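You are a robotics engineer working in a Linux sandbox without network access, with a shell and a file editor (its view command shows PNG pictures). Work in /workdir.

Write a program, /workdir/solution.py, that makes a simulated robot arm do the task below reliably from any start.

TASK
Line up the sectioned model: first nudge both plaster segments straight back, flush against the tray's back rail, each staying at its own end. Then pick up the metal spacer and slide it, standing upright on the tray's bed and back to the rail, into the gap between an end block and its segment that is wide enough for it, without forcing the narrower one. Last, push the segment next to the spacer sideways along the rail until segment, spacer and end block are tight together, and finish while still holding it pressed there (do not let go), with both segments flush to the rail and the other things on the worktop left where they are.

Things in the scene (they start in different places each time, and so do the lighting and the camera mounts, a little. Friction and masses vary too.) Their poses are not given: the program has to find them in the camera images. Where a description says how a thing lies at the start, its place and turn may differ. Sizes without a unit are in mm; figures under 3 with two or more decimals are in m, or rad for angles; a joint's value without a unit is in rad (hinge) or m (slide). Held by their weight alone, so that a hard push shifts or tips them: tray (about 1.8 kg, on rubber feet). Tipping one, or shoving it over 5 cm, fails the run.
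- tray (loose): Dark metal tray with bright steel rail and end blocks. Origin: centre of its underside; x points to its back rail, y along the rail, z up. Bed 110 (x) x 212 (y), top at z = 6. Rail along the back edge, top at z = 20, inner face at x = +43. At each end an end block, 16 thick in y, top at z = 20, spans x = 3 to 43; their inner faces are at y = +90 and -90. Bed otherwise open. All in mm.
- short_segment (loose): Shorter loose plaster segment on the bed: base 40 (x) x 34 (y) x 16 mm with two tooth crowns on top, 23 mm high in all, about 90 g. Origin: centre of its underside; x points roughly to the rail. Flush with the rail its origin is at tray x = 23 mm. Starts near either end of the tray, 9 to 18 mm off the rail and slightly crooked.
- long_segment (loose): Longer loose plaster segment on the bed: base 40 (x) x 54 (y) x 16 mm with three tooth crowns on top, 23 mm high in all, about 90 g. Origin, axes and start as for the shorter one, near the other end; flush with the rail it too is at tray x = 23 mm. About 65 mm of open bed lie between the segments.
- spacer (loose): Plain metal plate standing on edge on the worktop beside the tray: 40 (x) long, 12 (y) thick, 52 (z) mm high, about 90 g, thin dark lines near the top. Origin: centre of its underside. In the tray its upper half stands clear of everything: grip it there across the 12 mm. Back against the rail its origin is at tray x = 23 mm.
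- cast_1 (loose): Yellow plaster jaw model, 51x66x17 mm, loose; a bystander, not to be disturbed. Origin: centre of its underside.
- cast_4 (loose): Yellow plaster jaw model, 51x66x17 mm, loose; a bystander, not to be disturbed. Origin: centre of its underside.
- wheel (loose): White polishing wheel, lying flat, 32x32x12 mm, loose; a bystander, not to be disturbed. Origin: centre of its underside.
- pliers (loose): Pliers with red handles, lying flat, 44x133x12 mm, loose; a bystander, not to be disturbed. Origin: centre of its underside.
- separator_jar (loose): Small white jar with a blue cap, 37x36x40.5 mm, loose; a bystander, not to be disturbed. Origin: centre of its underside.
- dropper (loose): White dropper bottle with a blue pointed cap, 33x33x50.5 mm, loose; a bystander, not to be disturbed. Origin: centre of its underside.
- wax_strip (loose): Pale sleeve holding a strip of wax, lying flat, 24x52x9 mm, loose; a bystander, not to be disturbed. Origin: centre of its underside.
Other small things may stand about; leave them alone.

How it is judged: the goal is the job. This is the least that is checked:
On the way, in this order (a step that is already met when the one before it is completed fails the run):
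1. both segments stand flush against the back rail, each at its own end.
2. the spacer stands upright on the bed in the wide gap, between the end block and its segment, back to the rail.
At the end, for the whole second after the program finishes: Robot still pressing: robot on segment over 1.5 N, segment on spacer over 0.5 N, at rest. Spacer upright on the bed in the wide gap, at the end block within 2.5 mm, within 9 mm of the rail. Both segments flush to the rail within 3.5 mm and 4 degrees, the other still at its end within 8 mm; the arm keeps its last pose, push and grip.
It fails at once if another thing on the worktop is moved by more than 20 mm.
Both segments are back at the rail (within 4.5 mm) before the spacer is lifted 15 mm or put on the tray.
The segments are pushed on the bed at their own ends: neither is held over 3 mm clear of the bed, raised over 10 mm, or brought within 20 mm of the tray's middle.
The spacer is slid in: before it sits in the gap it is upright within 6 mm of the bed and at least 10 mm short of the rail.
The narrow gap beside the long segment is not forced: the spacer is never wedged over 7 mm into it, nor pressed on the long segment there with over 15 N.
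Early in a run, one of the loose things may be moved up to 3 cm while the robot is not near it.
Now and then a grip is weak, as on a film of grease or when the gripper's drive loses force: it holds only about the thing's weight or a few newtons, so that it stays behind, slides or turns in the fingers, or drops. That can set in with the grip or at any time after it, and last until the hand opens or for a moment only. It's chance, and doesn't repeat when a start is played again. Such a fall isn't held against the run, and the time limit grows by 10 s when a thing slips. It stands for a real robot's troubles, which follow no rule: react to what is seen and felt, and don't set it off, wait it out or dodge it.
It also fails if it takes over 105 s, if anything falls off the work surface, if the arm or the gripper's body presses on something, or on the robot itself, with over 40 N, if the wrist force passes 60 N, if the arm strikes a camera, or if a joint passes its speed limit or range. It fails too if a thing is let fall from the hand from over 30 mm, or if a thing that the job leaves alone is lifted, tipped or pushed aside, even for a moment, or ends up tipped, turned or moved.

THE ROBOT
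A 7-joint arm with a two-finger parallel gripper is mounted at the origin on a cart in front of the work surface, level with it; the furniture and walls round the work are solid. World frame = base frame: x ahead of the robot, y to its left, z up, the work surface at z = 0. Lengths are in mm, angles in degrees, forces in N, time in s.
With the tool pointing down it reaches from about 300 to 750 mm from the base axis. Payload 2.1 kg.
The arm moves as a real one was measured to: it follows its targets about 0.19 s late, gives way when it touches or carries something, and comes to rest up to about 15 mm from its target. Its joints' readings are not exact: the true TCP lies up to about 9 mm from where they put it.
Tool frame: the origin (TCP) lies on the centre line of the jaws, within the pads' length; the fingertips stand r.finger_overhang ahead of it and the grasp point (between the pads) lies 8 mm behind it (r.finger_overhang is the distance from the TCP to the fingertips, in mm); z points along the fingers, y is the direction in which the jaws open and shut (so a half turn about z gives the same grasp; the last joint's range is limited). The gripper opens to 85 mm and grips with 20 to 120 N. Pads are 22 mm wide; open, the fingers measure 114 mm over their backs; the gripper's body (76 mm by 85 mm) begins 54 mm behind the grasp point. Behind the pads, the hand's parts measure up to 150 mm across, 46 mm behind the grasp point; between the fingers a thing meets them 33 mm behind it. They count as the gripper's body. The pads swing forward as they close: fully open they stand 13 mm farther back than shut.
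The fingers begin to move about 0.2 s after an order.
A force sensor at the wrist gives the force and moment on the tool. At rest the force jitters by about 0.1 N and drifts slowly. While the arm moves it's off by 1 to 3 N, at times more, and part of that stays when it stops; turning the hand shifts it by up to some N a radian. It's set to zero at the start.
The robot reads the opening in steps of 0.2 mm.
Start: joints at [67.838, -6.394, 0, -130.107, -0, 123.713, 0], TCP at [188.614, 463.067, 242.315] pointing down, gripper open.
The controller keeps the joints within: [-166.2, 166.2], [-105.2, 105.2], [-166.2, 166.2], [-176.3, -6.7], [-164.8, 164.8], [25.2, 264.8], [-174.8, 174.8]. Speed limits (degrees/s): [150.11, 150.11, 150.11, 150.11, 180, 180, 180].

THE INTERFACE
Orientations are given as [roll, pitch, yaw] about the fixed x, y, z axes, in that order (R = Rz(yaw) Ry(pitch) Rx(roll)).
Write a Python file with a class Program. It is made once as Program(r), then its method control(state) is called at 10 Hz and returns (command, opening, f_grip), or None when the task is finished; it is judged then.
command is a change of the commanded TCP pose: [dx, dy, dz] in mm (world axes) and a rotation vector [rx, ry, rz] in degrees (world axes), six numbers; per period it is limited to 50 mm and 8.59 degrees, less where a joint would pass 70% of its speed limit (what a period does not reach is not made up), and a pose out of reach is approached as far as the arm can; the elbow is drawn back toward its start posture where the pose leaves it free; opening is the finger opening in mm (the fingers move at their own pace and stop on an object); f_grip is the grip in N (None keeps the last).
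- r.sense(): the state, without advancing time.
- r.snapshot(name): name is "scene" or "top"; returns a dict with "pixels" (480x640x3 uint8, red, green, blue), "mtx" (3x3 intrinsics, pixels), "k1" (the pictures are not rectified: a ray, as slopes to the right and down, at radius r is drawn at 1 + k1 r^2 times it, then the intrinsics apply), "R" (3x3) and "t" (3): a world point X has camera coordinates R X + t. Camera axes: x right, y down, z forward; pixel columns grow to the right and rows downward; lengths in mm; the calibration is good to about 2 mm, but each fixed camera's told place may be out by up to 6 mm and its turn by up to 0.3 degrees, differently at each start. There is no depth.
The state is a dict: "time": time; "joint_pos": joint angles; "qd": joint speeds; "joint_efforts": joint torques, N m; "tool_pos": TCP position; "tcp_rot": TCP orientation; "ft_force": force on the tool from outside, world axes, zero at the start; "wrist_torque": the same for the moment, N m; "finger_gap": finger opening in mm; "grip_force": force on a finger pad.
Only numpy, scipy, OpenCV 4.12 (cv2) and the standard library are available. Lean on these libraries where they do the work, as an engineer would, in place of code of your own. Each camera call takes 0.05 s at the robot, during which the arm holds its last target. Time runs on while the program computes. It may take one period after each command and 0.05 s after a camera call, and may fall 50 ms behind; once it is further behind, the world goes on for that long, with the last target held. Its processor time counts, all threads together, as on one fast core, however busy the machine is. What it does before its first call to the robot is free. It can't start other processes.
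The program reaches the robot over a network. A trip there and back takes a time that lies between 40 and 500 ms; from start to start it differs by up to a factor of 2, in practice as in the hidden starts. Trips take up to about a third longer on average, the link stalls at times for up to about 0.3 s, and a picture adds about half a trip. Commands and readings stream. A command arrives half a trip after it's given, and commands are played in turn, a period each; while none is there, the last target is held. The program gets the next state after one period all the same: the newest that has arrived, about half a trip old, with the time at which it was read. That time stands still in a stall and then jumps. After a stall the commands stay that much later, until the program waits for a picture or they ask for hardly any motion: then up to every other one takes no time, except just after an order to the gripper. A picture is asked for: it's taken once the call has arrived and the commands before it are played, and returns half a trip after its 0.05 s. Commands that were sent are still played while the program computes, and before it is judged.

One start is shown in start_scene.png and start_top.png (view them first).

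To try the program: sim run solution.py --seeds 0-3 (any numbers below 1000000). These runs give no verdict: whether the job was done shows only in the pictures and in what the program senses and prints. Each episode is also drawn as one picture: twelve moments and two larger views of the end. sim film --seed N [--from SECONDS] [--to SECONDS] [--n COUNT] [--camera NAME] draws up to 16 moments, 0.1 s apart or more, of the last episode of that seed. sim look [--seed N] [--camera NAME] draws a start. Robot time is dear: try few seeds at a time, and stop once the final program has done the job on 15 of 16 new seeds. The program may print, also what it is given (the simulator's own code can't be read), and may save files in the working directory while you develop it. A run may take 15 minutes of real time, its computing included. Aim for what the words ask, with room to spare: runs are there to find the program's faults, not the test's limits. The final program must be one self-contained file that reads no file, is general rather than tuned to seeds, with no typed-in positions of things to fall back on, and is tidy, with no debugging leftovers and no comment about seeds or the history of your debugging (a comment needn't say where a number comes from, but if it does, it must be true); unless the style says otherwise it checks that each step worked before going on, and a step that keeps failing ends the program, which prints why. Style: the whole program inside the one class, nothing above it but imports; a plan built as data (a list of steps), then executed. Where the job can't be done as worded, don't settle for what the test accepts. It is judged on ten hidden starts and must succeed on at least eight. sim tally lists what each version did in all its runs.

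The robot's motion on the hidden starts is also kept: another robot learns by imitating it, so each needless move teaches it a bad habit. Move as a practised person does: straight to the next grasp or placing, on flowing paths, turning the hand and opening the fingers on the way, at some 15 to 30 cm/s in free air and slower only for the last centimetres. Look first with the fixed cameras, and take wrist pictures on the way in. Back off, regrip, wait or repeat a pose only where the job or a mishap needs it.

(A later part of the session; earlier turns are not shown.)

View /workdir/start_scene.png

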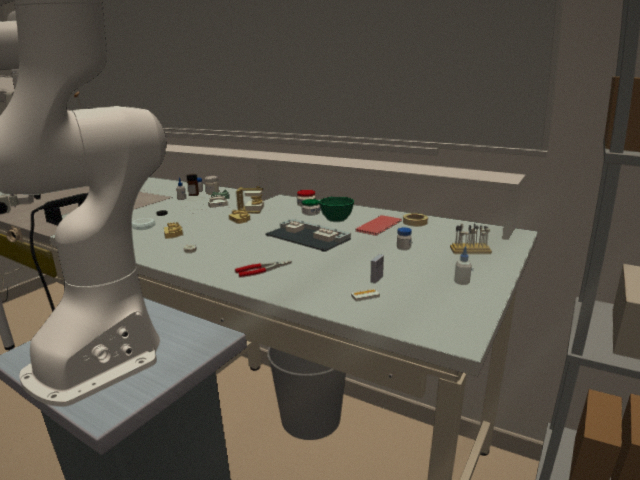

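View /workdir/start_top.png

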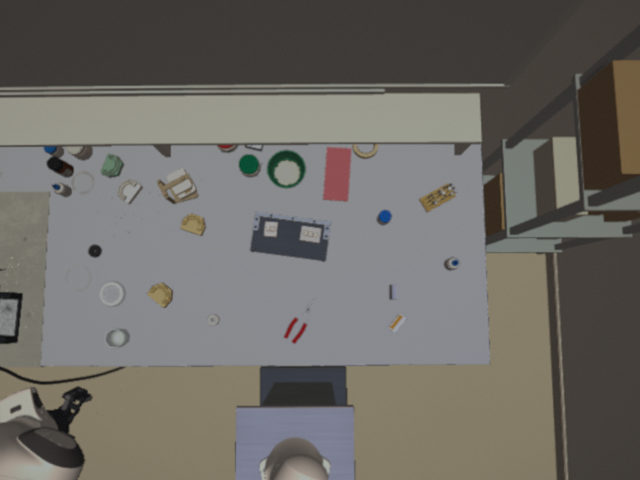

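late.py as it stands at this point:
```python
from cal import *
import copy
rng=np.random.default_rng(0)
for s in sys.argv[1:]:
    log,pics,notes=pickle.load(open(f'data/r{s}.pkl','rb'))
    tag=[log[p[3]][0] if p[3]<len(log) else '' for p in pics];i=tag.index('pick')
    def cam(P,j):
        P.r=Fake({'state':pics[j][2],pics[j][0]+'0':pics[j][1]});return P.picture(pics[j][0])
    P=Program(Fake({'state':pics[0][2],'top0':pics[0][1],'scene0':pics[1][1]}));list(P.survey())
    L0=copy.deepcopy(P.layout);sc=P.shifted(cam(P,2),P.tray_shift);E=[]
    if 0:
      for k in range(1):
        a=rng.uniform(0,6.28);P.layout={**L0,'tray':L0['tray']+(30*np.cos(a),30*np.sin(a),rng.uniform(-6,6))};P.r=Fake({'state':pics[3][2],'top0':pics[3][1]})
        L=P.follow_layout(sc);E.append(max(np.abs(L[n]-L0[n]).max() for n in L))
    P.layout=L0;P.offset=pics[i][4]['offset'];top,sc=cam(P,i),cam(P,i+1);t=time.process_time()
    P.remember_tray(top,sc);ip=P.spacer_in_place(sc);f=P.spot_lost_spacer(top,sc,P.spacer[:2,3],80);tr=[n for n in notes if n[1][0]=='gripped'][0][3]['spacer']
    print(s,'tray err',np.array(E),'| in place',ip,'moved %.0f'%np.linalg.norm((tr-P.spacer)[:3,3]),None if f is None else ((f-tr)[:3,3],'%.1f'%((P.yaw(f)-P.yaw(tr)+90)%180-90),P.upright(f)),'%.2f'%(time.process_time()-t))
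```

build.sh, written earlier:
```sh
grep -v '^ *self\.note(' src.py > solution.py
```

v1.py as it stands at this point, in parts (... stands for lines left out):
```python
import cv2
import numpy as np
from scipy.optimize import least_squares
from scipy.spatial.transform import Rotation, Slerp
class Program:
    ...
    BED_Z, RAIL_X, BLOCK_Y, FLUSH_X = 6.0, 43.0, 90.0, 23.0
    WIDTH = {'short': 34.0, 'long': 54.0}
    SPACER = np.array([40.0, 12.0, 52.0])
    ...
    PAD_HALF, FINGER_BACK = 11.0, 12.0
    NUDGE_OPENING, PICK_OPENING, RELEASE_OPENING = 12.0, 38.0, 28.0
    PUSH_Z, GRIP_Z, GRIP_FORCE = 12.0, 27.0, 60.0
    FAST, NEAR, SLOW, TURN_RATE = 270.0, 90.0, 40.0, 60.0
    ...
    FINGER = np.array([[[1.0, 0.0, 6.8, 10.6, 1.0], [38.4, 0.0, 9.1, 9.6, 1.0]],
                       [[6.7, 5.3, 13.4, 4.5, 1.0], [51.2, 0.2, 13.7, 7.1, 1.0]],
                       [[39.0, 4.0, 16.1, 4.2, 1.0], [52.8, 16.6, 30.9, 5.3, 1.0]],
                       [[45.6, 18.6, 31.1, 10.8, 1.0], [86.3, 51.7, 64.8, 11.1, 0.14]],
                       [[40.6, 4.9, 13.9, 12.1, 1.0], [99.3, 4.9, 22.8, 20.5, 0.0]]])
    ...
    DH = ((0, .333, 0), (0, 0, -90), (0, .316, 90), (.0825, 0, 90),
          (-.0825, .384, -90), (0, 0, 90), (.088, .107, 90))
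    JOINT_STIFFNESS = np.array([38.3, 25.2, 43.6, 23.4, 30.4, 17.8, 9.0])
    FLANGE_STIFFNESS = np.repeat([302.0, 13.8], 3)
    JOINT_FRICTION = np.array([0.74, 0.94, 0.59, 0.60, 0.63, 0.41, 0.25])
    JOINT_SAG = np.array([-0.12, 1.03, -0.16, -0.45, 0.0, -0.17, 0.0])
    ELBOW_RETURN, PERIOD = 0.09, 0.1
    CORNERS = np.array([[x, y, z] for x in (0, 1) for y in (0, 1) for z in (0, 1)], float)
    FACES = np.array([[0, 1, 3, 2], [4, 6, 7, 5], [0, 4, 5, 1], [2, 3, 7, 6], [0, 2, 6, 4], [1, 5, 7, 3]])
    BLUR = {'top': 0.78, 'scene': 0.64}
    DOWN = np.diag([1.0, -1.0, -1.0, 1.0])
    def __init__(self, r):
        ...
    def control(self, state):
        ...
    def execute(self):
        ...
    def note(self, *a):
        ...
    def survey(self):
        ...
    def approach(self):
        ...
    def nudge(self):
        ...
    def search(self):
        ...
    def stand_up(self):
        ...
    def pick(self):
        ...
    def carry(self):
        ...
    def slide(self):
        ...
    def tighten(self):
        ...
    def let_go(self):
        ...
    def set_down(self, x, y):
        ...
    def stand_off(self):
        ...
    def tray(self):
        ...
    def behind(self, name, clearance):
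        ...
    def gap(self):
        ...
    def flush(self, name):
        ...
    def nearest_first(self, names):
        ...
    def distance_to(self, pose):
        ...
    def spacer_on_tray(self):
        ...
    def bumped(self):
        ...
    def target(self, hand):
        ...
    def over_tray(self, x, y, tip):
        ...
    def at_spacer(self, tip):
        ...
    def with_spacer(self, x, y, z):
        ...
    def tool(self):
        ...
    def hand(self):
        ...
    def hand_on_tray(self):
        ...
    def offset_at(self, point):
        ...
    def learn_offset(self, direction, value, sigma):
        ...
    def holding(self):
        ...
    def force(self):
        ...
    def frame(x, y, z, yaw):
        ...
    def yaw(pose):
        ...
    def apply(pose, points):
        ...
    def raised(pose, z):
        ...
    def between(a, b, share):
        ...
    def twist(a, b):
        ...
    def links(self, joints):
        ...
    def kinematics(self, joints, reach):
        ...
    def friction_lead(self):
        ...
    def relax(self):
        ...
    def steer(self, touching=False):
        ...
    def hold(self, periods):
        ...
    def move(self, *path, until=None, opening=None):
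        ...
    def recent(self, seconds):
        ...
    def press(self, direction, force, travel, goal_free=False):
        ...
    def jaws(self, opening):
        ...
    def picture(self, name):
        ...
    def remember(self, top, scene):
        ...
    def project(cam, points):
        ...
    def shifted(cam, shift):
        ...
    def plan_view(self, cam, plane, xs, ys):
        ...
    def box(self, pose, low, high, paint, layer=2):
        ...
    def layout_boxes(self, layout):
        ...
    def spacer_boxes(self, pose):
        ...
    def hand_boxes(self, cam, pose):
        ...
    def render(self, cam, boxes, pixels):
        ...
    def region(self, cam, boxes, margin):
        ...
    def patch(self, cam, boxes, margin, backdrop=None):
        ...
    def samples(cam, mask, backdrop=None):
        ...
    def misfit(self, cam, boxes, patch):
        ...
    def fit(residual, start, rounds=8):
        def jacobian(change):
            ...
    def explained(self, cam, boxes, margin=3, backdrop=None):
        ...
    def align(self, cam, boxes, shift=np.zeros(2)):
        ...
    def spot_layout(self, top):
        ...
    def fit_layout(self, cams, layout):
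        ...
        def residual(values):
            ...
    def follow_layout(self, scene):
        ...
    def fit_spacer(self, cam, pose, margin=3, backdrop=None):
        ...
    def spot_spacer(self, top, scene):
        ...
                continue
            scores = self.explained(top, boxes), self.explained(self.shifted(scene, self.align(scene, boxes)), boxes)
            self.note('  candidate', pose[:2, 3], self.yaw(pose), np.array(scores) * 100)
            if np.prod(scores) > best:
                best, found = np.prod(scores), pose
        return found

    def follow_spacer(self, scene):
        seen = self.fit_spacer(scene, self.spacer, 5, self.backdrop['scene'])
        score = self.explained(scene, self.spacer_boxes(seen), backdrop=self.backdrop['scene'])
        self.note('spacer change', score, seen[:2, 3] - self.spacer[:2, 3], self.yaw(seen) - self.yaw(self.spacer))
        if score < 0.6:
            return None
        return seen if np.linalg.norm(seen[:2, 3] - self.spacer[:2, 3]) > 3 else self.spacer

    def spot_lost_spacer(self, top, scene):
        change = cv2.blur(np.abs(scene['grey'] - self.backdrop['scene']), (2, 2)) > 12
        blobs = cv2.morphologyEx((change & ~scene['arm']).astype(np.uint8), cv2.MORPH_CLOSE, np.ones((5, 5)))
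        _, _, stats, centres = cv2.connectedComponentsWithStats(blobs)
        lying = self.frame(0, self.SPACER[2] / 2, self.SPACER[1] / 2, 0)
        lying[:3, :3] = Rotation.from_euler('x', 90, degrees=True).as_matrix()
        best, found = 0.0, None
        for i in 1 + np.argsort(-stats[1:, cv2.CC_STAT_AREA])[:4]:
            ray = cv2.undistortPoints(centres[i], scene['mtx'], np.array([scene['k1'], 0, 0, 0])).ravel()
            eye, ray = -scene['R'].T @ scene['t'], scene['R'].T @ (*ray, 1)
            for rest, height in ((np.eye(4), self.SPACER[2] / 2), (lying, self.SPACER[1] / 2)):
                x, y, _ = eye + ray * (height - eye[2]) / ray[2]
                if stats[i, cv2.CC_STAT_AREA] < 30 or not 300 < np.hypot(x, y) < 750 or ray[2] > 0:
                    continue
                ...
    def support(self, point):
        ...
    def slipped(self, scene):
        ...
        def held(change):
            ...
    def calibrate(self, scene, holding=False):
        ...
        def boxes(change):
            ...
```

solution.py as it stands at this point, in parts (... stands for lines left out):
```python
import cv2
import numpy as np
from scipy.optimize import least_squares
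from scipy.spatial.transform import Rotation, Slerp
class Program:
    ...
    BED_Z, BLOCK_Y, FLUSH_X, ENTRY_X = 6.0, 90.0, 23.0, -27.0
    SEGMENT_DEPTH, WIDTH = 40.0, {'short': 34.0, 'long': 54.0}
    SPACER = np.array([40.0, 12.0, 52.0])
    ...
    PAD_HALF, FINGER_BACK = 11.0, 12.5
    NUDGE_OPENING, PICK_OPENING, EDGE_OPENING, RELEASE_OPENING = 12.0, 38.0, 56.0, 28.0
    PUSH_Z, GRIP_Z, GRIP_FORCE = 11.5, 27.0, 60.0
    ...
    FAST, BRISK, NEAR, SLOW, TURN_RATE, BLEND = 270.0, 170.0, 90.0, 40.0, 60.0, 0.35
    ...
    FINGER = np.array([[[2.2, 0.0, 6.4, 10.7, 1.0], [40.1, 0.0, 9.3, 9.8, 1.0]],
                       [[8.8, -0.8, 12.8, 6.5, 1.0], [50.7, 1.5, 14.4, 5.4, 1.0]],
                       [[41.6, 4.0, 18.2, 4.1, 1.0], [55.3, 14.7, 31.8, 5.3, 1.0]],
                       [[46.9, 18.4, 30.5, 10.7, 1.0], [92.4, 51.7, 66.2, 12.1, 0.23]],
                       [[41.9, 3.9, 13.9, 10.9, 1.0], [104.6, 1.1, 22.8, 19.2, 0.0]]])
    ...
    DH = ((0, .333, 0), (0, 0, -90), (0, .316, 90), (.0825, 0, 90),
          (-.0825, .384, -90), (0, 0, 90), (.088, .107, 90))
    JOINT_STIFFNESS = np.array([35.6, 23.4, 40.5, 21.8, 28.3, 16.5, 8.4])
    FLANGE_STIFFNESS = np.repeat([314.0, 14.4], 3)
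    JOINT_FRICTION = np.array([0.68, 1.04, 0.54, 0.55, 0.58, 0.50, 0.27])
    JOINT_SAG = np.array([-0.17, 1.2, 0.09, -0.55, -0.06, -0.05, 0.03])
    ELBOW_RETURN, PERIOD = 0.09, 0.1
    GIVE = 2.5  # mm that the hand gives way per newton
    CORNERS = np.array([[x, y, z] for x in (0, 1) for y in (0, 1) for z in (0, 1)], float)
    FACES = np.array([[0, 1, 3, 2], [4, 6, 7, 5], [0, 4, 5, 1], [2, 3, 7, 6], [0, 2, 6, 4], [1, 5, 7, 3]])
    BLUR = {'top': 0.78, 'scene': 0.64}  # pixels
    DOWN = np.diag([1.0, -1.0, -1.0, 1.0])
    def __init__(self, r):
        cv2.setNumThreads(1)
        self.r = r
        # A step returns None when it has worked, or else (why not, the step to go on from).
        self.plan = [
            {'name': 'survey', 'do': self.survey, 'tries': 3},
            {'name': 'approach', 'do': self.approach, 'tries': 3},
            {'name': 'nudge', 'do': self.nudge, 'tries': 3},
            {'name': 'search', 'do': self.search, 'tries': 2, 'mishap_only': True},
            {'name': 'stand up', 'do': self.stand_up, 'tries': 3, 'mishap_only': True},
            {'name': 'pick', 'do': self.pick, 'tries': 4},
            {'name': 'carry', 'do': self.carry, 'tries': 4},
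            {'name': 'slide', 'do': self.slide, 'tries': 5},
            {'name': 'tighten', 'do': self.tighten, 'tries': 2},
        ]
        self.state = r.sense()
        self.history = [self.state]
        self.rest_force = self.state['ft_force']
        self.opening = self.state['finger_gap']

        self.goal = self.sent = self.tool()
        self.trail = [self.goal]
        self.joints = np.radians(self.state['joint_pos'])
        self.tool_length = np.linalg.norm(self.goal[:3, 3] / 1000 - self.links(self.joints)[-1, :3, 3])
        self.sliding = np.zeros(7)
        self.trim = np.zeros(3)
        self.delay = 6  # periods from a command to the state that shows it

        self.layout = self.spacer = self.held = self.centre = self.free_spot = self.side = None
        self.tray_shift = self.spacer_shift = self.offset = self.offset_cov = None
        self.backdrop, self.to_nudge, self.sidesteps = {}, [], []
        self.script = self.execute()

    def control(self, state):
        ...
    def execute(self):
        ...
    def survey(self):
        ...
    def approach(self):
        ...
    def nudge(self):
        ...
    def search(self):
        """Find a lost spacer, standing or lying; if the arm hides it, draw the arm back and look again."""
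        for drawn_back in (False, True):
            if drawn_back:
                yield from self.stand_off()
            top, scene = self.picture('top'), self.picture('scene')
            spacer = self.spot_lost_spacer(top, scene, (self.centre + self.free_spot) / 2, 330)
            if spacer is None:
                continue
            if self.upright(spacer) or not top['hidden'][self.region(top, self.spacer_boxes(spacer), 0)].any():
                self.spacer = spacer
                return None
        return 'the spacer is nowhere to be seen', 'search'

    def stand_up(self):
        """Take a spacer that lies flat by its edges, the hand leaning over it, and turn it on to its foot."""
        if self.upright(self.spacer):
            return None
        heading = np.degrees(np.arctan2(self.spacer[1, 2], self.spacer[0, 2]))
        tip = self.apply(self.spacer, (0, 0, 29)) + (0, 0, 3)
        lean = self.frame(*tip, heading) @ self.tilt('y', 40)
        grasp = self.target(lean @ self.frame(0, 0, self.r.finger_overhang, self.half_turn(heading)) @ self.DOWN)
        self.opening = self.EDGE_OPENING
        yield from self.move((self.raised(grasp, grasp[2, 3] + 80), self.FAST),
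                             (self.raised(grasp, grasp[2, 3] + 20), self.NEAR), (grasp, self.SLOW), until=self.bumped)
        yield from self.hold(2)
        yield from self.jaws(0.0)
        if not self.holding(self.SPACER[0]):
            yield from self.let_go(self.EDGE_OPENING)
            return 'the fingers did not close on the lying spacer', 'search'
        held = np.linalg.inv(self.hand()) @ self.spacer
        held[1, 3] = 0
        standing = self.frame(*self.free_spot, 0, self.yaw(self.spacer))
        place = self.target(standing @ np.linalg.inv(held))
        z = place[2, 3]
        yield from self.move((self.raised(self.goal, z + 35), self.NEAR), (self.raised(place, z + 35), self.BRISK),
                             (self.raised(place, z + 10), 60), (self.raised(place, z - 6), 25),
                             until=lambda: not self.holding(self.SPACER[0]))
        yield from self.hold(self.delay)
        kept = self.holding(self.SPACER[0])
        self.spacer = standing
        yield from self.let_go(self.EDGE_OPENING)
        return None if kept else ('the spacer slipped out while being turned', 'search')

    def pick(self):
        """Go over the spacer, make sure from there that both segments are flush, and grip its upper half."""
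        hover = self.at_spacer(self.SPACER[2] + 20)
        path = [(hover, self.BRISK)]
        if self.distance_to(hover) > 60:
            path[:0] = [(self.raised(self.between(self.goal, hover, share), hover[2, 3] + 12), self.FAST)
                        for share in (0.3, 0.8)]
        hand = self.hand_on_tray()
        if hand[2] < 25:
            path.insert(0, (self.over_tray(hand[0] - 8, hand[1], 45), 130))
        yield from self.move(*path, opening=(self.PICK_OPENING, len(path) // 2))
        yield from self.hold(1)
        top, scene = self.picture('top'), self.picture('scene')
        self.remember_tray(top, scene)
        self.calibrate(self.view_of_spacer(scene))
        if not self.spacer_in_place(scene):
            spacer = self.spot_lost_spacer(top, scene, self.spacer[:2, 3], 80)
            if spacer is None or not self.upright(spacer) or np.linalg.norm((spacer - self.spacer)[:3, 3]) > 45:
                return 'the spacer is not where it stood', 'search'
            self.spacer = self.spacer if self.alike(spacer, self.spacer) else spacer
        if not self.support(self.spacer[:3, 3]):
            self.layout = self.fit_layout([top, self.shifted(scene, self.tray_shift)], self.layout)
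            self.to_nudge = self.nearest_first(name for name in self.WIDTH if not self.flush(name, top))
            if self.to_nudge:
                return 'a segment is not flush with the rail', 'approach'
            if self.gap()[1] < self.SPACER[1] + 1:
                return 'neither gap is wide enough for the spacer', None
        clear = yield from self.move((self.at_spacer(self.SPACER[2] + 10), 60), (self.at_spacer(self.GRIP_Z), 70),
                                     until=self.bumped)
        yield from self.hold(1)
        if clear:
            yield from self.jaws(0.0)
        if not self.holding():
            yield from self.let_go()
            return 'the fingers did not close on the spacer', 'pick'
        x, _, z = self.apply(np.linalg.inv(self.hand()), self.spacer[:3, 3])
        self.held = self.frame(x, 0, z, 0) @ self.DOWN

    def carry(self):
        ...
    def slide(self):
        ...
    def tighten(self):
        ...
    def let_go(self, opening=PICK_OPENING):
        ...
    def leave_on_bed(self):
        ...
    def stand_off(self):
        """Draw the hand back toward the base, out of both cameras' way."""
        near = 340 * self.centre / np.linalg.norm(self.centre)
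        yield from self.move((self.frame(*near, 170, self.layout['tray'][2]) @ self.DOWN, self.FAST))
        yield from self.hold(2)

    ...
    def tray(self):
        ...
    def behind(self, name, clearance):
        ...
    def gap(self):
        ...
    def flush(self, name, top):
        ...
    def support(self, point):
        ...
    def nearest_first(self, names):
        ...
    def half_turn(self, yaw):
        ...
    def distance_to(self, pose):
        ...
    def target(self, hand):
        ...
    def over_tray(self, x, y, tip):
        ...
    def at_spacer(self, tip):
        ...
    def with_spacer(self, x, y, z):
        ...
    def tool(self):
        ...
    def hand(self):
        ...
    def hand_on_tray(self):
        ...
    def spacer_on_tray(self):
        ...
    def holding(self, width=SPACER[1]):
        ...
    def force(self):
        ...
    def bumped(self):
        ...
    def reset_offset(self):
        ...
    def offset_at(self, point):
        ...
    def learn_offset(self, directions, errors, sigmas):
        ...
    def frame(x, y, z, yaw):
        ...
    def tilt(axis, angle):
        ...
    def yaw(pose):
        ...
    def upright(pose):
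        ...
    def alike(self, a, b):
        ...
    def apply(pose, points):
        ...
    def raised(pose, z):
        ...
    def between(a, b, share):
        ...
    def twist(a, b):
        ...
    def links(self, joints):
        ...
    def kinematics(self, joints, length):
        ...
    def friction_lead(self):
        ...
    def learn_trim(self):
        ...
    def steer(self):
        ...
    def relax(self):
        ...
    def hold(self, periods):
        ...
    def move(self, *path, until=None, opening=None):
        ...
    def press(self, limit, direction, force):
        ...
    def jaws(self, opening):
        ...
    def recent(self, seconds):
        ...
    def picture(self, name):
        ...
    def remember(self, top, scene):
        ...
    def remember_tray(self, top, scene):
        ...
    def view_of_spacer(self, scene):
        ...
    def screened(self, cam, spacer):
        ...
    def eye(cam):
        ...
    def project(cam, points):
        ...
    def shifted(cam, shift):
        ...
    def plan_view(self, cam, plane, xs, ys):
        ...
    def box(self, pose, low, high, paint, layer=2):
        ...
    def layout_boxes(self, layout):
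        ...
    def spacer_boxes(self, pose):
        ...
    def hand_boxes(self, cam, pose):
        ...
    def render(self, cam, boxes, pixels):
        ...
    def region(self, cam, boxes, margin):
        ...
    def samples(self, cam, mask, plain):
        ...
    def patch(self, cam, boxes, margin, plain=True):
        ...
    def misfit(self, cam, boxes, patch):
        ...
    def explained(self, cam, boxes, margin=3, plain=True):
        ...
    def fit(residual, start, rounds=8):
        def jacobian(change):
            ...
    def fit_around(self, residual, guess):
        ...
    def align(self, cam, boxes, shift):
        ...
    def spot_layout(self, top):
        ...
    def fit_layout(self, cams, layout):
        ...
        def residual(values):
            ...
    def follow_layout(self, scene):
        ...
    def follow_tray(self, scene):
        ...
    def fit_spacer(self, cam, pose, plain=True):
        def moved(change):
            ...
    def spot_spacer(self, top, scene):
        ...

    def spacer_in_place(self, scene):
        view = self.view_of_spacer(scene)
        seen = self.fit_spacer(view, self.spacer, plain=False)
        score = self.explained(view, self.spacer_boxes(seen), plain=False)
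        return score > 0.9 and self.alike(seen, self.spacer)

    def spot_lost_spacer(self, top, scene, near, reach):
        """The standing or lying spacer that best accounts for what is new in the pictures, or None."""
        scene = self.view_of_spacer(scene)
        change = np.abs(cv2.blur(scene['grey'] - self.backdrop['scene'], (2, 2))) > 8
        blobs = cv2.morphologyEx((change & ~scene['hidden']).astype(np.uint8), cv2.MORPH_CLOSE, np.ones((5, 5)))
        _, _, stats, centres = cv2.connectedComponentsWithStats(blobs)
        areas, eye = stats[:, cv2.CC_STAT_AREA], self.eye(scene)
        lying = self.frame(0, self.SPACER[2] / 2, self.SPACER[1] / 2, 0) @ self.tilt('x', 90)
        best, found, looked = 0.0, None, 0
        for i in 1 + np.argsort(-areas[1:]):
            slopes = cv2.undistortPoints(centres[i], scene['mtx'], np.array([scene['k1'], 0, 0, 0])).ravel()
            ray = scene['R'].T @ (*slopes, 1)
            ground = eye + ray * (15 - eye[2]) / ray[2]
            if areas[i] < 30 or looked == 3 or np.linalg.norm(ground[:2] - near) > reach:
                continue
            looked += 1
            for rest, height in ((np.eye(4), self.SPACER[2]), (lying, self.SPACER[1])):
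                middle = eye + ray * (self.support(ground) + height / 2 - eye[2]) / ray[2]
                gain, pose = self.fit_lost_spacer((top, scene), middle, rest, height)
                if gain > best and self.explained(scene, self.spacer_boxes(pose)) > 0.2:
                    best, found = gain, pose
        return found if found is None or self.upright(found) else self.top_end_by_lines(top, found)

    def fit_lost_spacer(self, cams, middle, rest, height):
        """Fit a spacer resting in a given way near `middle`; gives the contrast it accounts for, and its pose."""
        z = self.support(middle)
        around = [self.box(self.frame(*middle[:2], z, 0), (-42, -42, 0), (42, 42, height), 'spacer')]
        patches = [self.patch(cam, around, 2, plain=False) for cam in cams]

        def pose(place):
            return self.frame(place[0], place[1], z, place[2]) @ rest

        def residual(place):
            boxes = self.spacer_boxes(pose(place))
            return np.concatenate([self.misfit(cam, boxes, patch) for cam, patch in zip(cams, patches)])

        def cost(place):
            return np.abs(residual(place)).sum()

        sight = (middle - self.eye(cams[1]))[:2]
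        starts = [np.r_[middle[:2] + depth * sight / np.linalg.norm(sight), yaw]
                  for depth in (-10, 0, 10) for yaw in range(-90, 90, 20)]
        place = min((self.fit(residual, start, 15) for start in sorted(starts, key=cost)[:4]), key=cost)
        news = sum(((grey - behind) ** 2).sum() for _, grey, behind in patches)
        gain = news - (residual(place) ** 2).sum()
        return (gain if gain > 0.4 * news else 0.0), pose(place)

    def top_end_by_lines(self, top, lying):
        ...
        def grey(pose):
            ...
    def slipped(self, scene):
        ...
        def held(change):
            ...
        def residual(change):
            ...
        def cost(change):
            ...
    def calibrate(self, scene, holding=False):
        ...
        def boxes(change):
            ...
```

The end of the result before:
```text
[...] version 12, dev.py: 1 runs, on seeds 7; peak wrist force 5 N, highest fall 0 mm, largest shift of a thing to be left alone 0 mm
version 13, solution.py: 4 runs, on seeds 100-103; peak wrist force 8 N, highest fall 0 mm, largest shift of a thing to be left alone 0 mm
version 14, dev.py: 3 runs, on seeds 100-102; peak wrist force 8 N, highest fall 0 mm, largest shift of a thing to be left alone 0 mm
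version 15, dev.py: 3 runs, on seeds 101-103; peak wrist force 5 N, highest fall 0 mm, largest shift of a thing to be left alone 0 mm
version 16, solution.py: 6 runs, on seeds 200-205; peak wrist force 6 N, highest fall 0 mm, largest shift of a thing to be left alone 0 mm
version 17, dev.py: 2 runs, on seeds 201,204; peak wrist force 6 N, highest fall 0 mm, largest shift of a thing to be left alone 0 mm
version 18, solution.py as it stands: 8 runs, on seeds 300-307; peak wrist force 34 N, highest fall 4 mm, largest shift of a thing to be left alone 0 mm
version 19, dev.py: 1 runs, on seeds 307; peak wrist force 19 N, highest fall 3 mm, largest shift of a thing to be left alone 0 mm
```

```bash
cd /workdir && cat data/out307.txt; cat cal.py | head -30; export OMP_NUM_THREADS=1 OPENBLAS_NUM_THREADS=1; python late.py 0 1 2 3 4 5 6 7 8 9 10 20 100 101 102 103 201 204 307
```

```text
seed 307: ran (26.56 s, 1.35 s of it while the program computed)
  peaks (forces smoothed over 0.04 s; joint_speed as a share of its limit): {'wrist_N': 19.15, 'joint_speed': 0.48}
  printed:
    0.0 STEP survey
    0.3 picture top [-0. -0.  0.] [0. 0. 0.]
    0.6 picture scene [0. 0. 0.] [0. 0. 0.]
    0.6 layout {'tray': '[615.4 109.4  11.5]', 'long': '[ 6.6 54.4  2.7]', 'short': '[  6.6 -55.7   3.3]'} [ 430.9 -277.7    0. ] -7.69 [-0.8  5.2] [1.4 6.4]
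    0.6 STEP approach
    4.2 picture scene [-0.1  0.3  1.3] [0. 0. 0.]
    4.2 hand seen [-9.9  2.1] 7.20 37.42
    4.2 offset [-3.8  9.6  1. ]
    4.2 tray explained 0.98
    4.2 spacer change 0.94 [ 0.1 -0. ] 1.39
    4.2 STEP nudge
    6.4 nudged long True 3.96 [-12.   54.8  13. ] [-2.  -0.5  1.9]
    9.2 nudged short True -0.06 [ -7.9 -54.7  13. ] [-2.1 -0.1  1.8]
    9.2 STEP pick
    12.0 picture top [ 0.3  0.3 -0. ] [ 0.3  0.3 -1.1]
    12.3 picture scene [ 0. -0.  0.] [ 0.3  0.3 -1.1]
    12.3 hand seen [-2.7  0.7] 8.24 43.29
    12.3 offset [ 3.6 13.1  0.5]
    12.3 spacer change 0.10 [ 0.1 -0.1] 0.21
    12.3 lost candidate [ 416.1 -305.    51.6] 0.00 52.00 401124.00 0.80
    12.3 lost candidate [ 431.1 -302.5  -70.9] 0.00 12.00 173191.42 0.71
    12.3 layout {'tray': '[615.3 109.5  11.5]', 'long': '[22.8 52.9  0.1]', 'short': '[ 22.6 -56.1  -0.2]'} ['-81.57', '16.86']
    15.6 gripped 0.21 0.00 [10.2 -7.1 13.8]
    Step 'pick': the fingers did not close on the spacer; going on from 'pick'.
    17.2 STEP pick
    18.2 picture top [0.2 1.6 2.3] [ 0.  -0.2 -0.9]
    18.6 picture scene [-0.  0. -0.] [ 0.  -0.2 -0.9]
    18.6 hand seen [ 0.5 -0.1] 9.76 45.45
    18.6 offset [ 3.9 12.8  0.5]
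    18.6 spacer change 0.28 [-26.9 -16.9] 0.68
    Step 'pick': the spacer is not where it stood; going on from 'search'.
    18.6 STEP search
    19.1 picture top [0. 0. 0.] [ 0.  -0.2 -0.9]
    19.5 picture scene [ 0.  0. -0.] [ 0.  -0.2 -0.9]
    21.9 picture top [ 0.7 -0.4  1.4] [ 0.  -0.2 -0.9]
    22.3 picture scene [-0.1 -0.  -1.7] [ 0.  -0.2 -0.9]
    22.3 lost candidate [ 389.  -303.9   55.5] 0.00 52.00 49959.27 0.25
    22.3 lost candidate [ 421.5 -285.9   43.2] 0.00 12.00 136439.40 0.73
    22.3 lost candidate [450.5  38.7 -79.3] 0.00 52.00 24745.45 0.51
    22.3 lost candidate [507.1  82.8   6.2] 0.00 12.00 19290.91 0.68
    22.3 lost candidate [ 260.8 -135.4   24.1] 0.00 52.00 73236.60 0.73
    22.3 lost candidate [ 290.8 -107.4   -6.6] 0.00 12.00 46892.62 0.84
    22.3 ends [121.01480865478516, 138.1925811767578]
    22.3 found [ 403.7 -266.9    6. ] [ 68.4 -72.9   0. ]
    22.3 STEP stand up
seed 307 drawn, picture: /workdir/pics/film_67_307.png
1 run
import pickle,sys,numpy as np
from off import *
def rebuild(pics,i):
    n,c,st,k,keep=pics[i]
    P=Program(Fake({'state':st,n+'0':c}));P.__dict__.update(keep if keep.get('centre') is not None else {});return P,P.picture(n)
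def meas(s):
    log,pics,notes=pickle.load(open(f'data/r{s}.pkl','rb'));bd=None;M=[];K=notes[-1][3]
    t=K['layout']['tray'];T=Program.frame(*t[:2],0,t[2])
    for i,(n,c,st,k,keep) in enumerate(pics):
        if n!='scene':continue
        P,cam=rebuild(pics,i)
        if bd is None: bd=cam['grey'];continue
        tag=log[k][0] if k<len(log) else 'tighten'
        P.backdrop={'scene':bd};got=[];P.learn_offset=lambda ds,vs,sg:[got.append((k,tag+"-v%d"%len(got),st,d,v+d@P.offset_at(st["tool_pos"]))) for d,v in zip(ds,vs)]
        P.calibrate(P.shifted(cam,P.spacer_shift if tag=='pick' else P.tray_shift),holding=tag=='slide');M+=got
        bd=np.where(cam["hidden"],bd,cam['grey'])
    tip=lambda st:P.apply(np.linalg.inv(T),st['tool_pos']+Rotation.from_euler('xyz',st['tcp_rot'],True).apply([0,0,8]))
    for k,a,st,keep in notes:
        if a[0]=='nudged':M.append((k,'nudge-x',st,T[:3,0],-8-tip(st)[0]))
    st=pics[-1][2];M.append((len(log),'tight-y',st,T[:3,1],K['side']*31.5-tip(st)[1]))
    return sorted(M,key=lambda m:m[0]),K,T
if __name__=='__main__':
  D={}
  for s in sys.argv[1:]:
    M,K,T=D[s]=meas(s);print('seed',s,K['side'],K['layout']['tray'])
    if len(sys.argv)<7:
      for k,tag,st,d,v in M:print('   ',tag,st['tool_pos'],np.round(d*100),'%.2f'%v)
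  pickle.dump(D,open('meas.pkl','wb'))
0 tray err [] | in place False moved 17 (array([-0.9, -0.3,  0. ]), '0.5', np.True_) 0.08
1 tray err [] | in place False moved 25 (array([-5.8,  2.4,  0. ]), '-15.4', np.True_) 0.09
2 tray err [] | in place False moved 18 (array([0.6, 0.2, 0. ]), '-0.6', np.True_) 0.08
3 tray err [] | in place False moved 22 (array([0.7, 0.3, 0. ]), '2.5', np.True_) 0.10
4 tray err [] | in place False moved 20 (array([0.8, 0.1, 0. ]), '-1.6', np.True_) 0.08
5 tray err [] | in place False moved 32 (array([2. , 0.1, 0. ]), '1.6', np.True_) 0.11
6 tray err [] | in place False moved 24 (array([0.7, 0.4, 0. ]), '2.6', np.True_) 0.09
7 tray err [] | in place False moved 16 (array([0.1, 0.3, 0. ]), '-0.8', np.True_) 0.08
8 tray err [] | in place False moved 15 (array([0.7, 0. , 0. ]), '1.4', np.True_) 0.09
9 tray err [] | in place False moved 20 (array([0.8, 0.3, 0. ]), '2.0', np.True_) 0.09
10 tray err [] | in place False moved 21 (array([0.5, 0.3, 0. ]), '0.2', np.True_) 0.10
20 tray err [] | in place False moved 23 (array([2.7, 0.8, 0. ]), '1.0', np.True_) 0.09
100 tray err [] | in place False moved 23 (array([-0.1, -0. ,  0. ]), '-0.0', np.True_) 0.09
101 tray err [] | in place False moved 24 (array([0.8, 0. , 0. ]), '3.0', np.True_) 0.10
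102 tray err [] | in place False moved 23 (array([-1.2,  2.4,  0. ]), '8.1', np.True_) 0.09
103 tray err [] | in place False moved 17 (array([ 0.2, -0.2,  0. ]), '2.1', np.True_) 0.09
201 tray err [] | in place False moved 22 (array([-0., -0.,  0.]), '0.0', np.True_) 0.09
204 tray err [] | in place False moved 26 (array([-0.2, -0.2,  0. ]), '-0.6', np.True_) 0.13
307 tray err [] | in place False moved 31 (array([0., 0., 0.]), '0.0', np.True_) 0.16
```

```bash
cd /workdir && export OMP_NUM_THREADS=1 OPENBLAS_NUM_THREADS=1; cat > late2.py <<'E'
from cal import *
import copy
ims=[]
for s in sys.argv[1:]:
    log,pics,notes=pickle.load(open(f'data/r{s}.pkl','rb'))
    tag=[log[p[3]][0] if p[3]<len(log) else '' for p in pics];i=tag.index('pick')
    def cam(P,j):
        P.r=Fake({'state':pics[j][2],pics[j][0]+'0':pics[j][1]});return P.picture(pics[j][0])
    P=Program(Fake({'state':pics[0][2],'top0':pics[0][1],'scene0':pics[1][1]}));list(P.survey())
    P.offset=pics[i][4]['offset'];top,sc=cam(P,i),cam(P,i+1)
    P.remember_tray(top,sc);f=P.spot_lost_spacer(top,sc,P.spacer[:2,3],80);tr=[n for n in notes if n[1][0]=='gripped'][0][3]['spacer']
    v=P.view_of_spacer(sc)
    y0=P.yaw(P.spacer)
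    res=[]
    for dx in range(-30,31,6):
      for dy in range(-30,31,6):
        p=P.frame(P.spacer[0,3]+dx,P.spacer[1,3]+dy,0,y0)
        res.append((P.explained(v,P.spacer_boxes(p),4,plain=False),p))
    res.sort(key=lambda a:-a[0])
    g=max((P.fit_spacer(v,P.fit_spacer(v,p,False),False) for _,p in res[:5]),key=lambda p:P.explained(v,P.spacer_boxes(p),plain=False))
    d=lambda f:((f-tr)[:2,3].round(1),round(float((P.yaw(f)-y0+90)%180-90),1),round(float(P.explained(v,P.spacer_boxes(f),plain=False)),3))
    print(s,'true dyaw %.1f'%((P.yaw(tr)-y0+90)%180-90),'lost',*d(f),'| prior',*d(g),'true',d(tr)[2], 'hidden',top['hidden'][P.region(top,P.spacer_boxes(tr),0)].mean().round(2))
    u,w=P.project(v,tr[:3,3]+(0,0,30)).astype(int)
    im=cv2.resize(np.clip(sc['pixels'][w-35:w+30,u-35:u+35,::-1]*1.2,0,255).astype(np.uint8),None,fx=6,fy=6,interpolation=cv2.INTER_CUBIC)
    ims.append(im.copy())
    for pose,c in((f,(0,0,255)),(g,(0,255,0))):
        q=(P.project(v,P.spacer_boxes(pose)[0][0])-(u-35,w-35)+.5)*6
        for fa in P.FACES: cv2.polylines(im,[q[fa].astype(np.int32)],True,c,1)
    ims.append(im)
cv2.imwrite('z.png',cv2.vconcat([cv2.hconcat(ims[-6:][j::2]) for j in (0,1)]))
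E
python late2.py 0 2 3 4 5 6 7 8 9 10 20 100 101 103 201 204 1 102 307
```

View /workdir/z.png

```text
0 true dyaw 0.2 lost [-0.9 -0.3] 0.7 0.979 | prior [-0.9 -0.4] 0.7 0.979 true 0.976 hidden 1.0
2 true dyaw 0.8 lost [0.6 0.2] 0.2 0.978 | prior [0.6 0.1] 0.2 0.979 true 0.977 hidden 1.0
3 true dyaw -1.0 lost [0.7 0.3] 1.5 0.981 | prior [0.7 0.3] 1.5 0.981 true 0.97 hidden 1.0
4 true dyaw 1.4 lost [0.8 0.1] -0.2 0.964 | prior [0.8 0.1] -0.1 0.964 true 0.957 hidden 1.0
5 true dyaw -1.7 lost [2.  0.1] -0.1 0.846 | prior [1.9 0.1] -0.1 0.846 true 0.824 hidden 1.0
6 true dyaw 0.8 lost [0.7 0.4] 3.4 0.975 | prior [0.7 0.4] 3.5 0.975 true 0.969 hidden 1.0
7 true dyaw 0.0 lost [0.1 0.3] -0.7 0.982 | prior [0.1 0.3] -0.7 0.982 true 0.98 hidden 1.0
8 true dyaw 1.1 lost [0.7 0. ] 2.5 0.971 | prior [0.7 0. ] 2.5 0.971 true 0.968 hidden 1.0
9 true dyaw -0.3 lost [0.8 0.3] 1.7 0.982 | prior [0.8 0.3] 1.7 0.982 true 0.977 hidden 1.0
10 true dyaw 0.0 lost [0.5 0.3] 0.2 0.911 | prior [0.5 0.3] 0.3 0.911 true 0.91 hidden 1.0
20 true dyaw 1.0 lost [2.7 0.8] 2.0 0.869 | prior [1.8 0.5] 2.0 0.868 true 0.839 hidden 1.0
100 true dyaw -2.2 lost [-0.1 -0. ] -2.2 0.989 | prior [-0.1 -0. ] -2.3 0.989 true 0.989 hidden 1.0
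101 true dyaw -0.1 lost [0.8 0. ] 2.9 0.962 | prior [0.8 0. ] 2.9 0.962 true 0.952 hidden 1.0
103 true dyaw -0.2 lost [ 0.2 -0.2] 1.8 0.976 | prior [ 0.2 -0.2] 1.9 0.976 true 0.973 hidden 1.0
201 true dyaw 3.3 lost [-0. -0.] 3.3 0.969 | prior [0. 0.] 3.3 0.969 true 0.969 hidden 1.0
204 true dyaw 0.4 lost [-0.2 -0.2] -0.2 0.951 | prior [-0.1 -0.2] -0.3 0.951 true 0.947 hidden 1.0
1 true dyaw -0.6 lost [-5.8  2.4] -16.0 0.939 | prior [-0.4  0. ] 2.7 0.927 true 0.912 hidden 1.0
102 true dyaw -0.5 lost [-1.2  2.4] 7.6 0.978 | prior [ 0.1 -0. ] -0.5 0.978 true 0.978 hidden 1.0
307 true dyaw 59.2 lost [0. 0.] 59.2 0.495 | prior [2.4 0.1] 1.5 0.926 true 0.495 hidden 1.0
```

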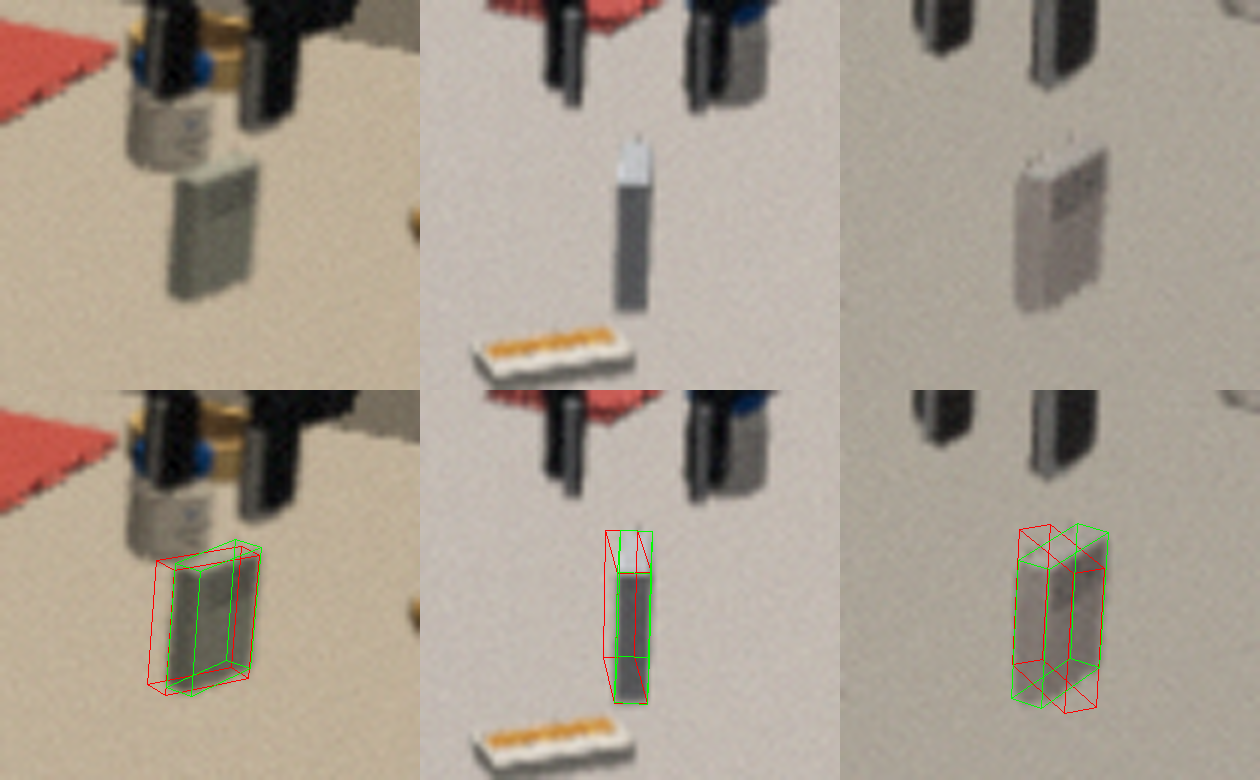

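```bash
cd /workdir && python - <<'E'
s=open('src.py').read()
def rep(a,b):
    global s
    assert s.count(a)==1,a
    s=s.replace(a,b)
rep("""            spacer = self.spot_lost_spacer(top, scene, self.spacer[:2, 3], 80)
            if spacer is None or not self.upright(spacer) or np.linalg.norm((spacer - self.spacer)[:3, 3]) > 45:
                return""","""            spacer = self.follow_spacer(scene)
            if spacer is None:
                return""")
rep("""        yield from self.hold(1)
        if clear:
""","""        yield from self.hold(2)
        if clear and not self.bumped():
""")
rep("""    def spot_lost_spacer(self, top, scene, near, reach):
        \"\"\"The standing""","""    def follow_spacer(self, scene):
        \"\"\"The spacer standing near its last place and turned much as before, or None if that does not fit.\"\"\"
        view = self.view_of_spacer(scene)

        def score(pose, margin=3):
            return self.explained(view, self.spacer_boxes(pose), margin, plain=False)

        shifts = range(-36, 37, 6)
        starts = sorted((self.spacer @ self.frame(x, y, 0, 0) for x in shifts for y in shifts),
                        key=lambda pose: -score(pose, 4))
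        fits = [self.fit_spacer(view, self.fit_spacer(view, pose, plain=False), plain=False) for pose in starts[:5]]
        best = max(fits, key=score)
        self.note('followed', score(best), best[:2, 3] - self.spacer[:2, 3], self.yaw(best) - self.yaw(self.spacer))
        return best if score(best) > 0.8 else None

    def spot_lost_spacer(self, top, scene):
        \"\"\"The standing""")
rep("""        best, found, looked = 0.0, None, 0
""","""        near = (self.centre + self.free_spot) / 2
        best, found, looked = 0.0, None, 0
""")
rep("np.linalg.norm(ground[:2] - near) > reach:","np.linalg.norm(ground[:2] - near) > reach:")
rep("""        near = (self.centre + self.free_spot) / 2
""","""        near, reach = (self.centre + self.free_spot) / 2, np.linalg.norm(self.centre - self.free_spot) / 2 + 130
""")
rep("""            spacer = self.spot_lost_spacer(top, scene, (self.centre + self.free_spot) / 2, 330)
            if spacer is None:
                continue
            if self.upright(spacer) or not top['hidden'][self.region(top, self.spacer_boxes(spacer), 0)].any():
""","""            spacer = self.spot_lost_spacer(top, scene)
            if spacer is None:
                continue
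            boxes = self.spacer_boxes(spacer)
            plain_to_see = self.upright(spacer) and self.explained(self.view_of_spacer(scene), boxes, plain=False) > 0.8
            if plain_to_see or not top['hidden'][self.region(top, boxes, 0)].any():
""")
rep("""        place = min((self.fit(residual, start, 15) for start in sorted(starts, key=cost)[:4]), key=cost)
""","""        place = min((self.fit(residual, start, 15) for start in sorted(starts, key=cost)[:4]), key=cost)
        mirrored = np.r_[place[:2], 2 * np.degrees(np.arctan2(sight[1], sight[0])) - place[2]]  # looks much the same
        place = min(place, self.fit(residual, mirrored, 15), key=cost)
""")
rep("'do': self.pick, 'tries': 4","'do': self.pick, 'tries': 6")
rep("'do': self.search, 'tries': 2","'do': self.search, 'tries': 3")
open('src.py','w').write(s)
E
sh build.sh; head -20 off.py
export OMP_NUM_THREADS=1 OPENBLAS_NUM_THREADS=1
sed -i 's/f=P.spot_lost_spacer(top,sc,P.spacer\[:2,3\],80)/f=P.follow_spacer(sc);print("%.2f"%(time.process_time()-t),end=" ");g=P.spot_lost_spacer(top,sc);print(None if g is None or f is None else ((g-f)[:3,3],round(P.yaw(g)-P.yaw(f))),end=" ")/' late.py;  python late.py 0 1 2 3 4 5 6 7 8 9 10 20 100 101 102 103 201 204 307
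```

```text
import pickle,numpy as np,time,sys
from solution import *
Program.note=lambda *a:None
np.set_printoptions(precision=1,suppress=True,linewidth=200)
class Fake:
    finger_overhang=11.
    def __init__(s,d): s.d=d
    def sense(s): return s.d['state']
    def snapshot(s,n): return s.d[n+'0']
if __name__=='__main__':
  for s in range(24):
    P=Program(Fake(pickle.load(open(f'data/s{s}.pkl','rb'))));
    t=time.process_time();r=list(P.survey());print(s,len(r),'t %.2f'%(time.process_time()-t),P.spacer[:2,3],P.spacer_shift-P.tray_shift,P.apply(np.linalg.inv(P.tray()),P.spacer[:3,3]))
0.22 (array([0., 0., 0.]), 0) 0 tray err [] | in place False moved 17 (array([-0.9, -0.4,  0. ]), '0.5', np.True_) 0.31
0.22 (array([-5.4,  2.3,  0. ]), -19) 1 tray err [] | in place False moved 25 (array([-0.4,  0. ,  0. ]), '3.3', np.True_) 0.32
0.23 (array([0.1, 0. , 0. ]), 0) 2 tray err [] | in place False moved 18 (array([0.6, 0.1, 0. ]), '-0.6', np.True_) 0.31
0.23 (array([-0., -0.,  0.]), 0) 3 tray err [] | in place False moved 22 (array([0.7, 0.3, 0. ]), '2.5', np.True_) 0.34
0.21 (array([0., 0., 0.]), 0) 4 tray err [] | in place False moved 20 (array([0.8, 0.1, 0. ]), '-1.5', np.True_) 0.29
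0.23 (array([-0.1, -0. ,  0. ]), 0) 5 tray err [] | in place False moved 32 (array([2.1, 0.1, 0. ]), '1.7', np.True_) 0.34
0.22 (array([-0.1, -0. ,  0. ]), 0) 6 tray err [] | in place False moved 24 (array([0.7, 0.4, 0. ]), '2.7', np.True_) 0.30
0.21 (array([-0., -0.,  0.]), 0) 7 tray err [] | in place False moved 16 (array([0.1, 0.3, 0. ]), '-0.7', np.True_) 0.30
0.22 (array([-0., -0.,  0.]), 0) 8 tray err [] | in place False moved 15 (array([0.7, 0. , 0. ]), '1.4', np.True_) 0.32
0.21 (array([-0., -0.,  0.]), 0) 9 tray err [] | in place False moved 20 (array([0.8, 0.3, 0. ]), '2.0', np.True_) 0.30
0.21 (array([ 0., -0.,  0.]), 0) 10 tray err [] | in place False moved 21 (array([0.5, 0.4, 0. ]), '0.3', np.True_) 0.30
0.21 None 20 tray err [] | in place False moved 23 None 0.31
0.21 (array([0., 0., 0.]), 0) 100 tray err [] | in place False moved 23 (array([-0.1, -0. ,  0. ]), '-0.0', np.True_) 0.31
0.22 (array([-0.,  0.,  0.]), 0) 101 tray err [] | in place False moved 24 (array([0.8, 0. , 0. ]), '3.0', np.True_) 0.32
0.22 (array([-1.2,  2.4,  0. ]), 8) 102 tray err [] | in place False moved 23 (array([ 0.1, -0. ,  0. ]), '0.0', np.True_) 0.32
0.21 (array([-0.1, -0. ,  0. ]), 0) 103 tray err [] | in place False moved 17 (array([ 0.2, -0.2,  0. ]), '2.1', np.True_) 0.31
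0.22 (array([-0., -0.,  0.]), 0) 201 tray err [] | in place False moved 22 (array([ 0., -0.,  0.]), '-0.0', np.True_) 0.31
0.21 (array([-0.1, -0. ,  0. ]), 0) 204 tray err [] | in place False moved 26 (array([-0.1, -0.2,  0. ]), '-0.6', np.True_) 0.45
0.22 (array([1.1, 0.5, 0. ]), 0) 307 tray err [] | in place False moved 31 (array([2.4, 0.1, 0. ]), '-57.7', np.True_) 0.60
```

```bash
cd /workdir && export OMP_NUM_THREADS=1 OPENBLAS_NUM_THREADS=1; cat > late3.py <<'E'
from cal import *
for s in sys.argv[1:]:
    log,pics,notes=pickle.load(open(f'data/r{s}.pkl','rb'))
    tag=[log[p[3]][0] if p[3]<len(log) else '' for p in pics];i=tag.index('pick')
    def cam(P,j):
        P.r=Fake({'state':pics[j][2],pics[j][0]+'0':pics[j][1]});return P.picture(pics[j][0])
    P=Program(Fake({'state':pics[0][2],'top0':pics[0][1],'scene0':pics[1][1]}));list(P.survey())
    P.offset=pics[i][4]['offset'];top,sc=cam(P,i),cam(P,i+1);P.remember_tray(top,sc)
    tr=[n for n in notes if n[1][0]=='gripped'][0][3]['spacer'];v=P.view_of_spacer(sc)
    sco=lambda p,m=3:P.explained(v,P.spacer_boxes(p),m,plain=False)
    st=sorted((P.spacer@P.frame(x,y,0,0) for x in range(-36,37,6) for y in range(-36,37,6)),key=lambda p:-sco(p,4))
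    for p in st[:10]:
        f=P.fit_spacer(v,P.fit_spacer(v,p,False),False);print((p-tr)[:2,3],'%.2f'%sco(p,4),(f-tr)[:2,3],'%.1f %.2f'%(P.yaw(f)-P.yaw(tr),sco(f)))
    u,w=P.project(v,tr[:3,3]+(0,0,30)).astype(int)
    cv2.imwrite('z.png',cv2.resize(np.hstack([sc['grey'][w-45:w+40,u-45:u+45],P.backdrop['scene'][w-45:w+40,u-45:u+45]]).astype(np.uint8),None,fx=6,fy=6))
E
python late3.py 20
```

View /workdir/z.png

```text
[2.1 4.6] 0.46 [0.4 4.3] -0.6 0.45
[7.6 6.9] 0.45 [0.5 4.2] -1.6 0.46
[-3.5  2.2] 0.45 [0.1 4.9] 1.6 0.45
[13.2  9.2] 0.44 [0.5 4.1] -1.9 0.45
[18.7 11.5] 0.42 [0.5 4.2] -1.8 0.45
[-9.  -0.1] 0.42 [-0.2  5.4] 3.7 0.46
[43.2 15.2] 0.42 [1.6 0.4] 0.9 0.87
[24.2 13.8] 0.40 [21.3 12.2] -2.1 0.40
[29.8 16.1] 0.39 [21.4 12.2] -2.3 0.40
[35.3 18.4] 0.39 [22.1 12.5] -2.4 0.41
```

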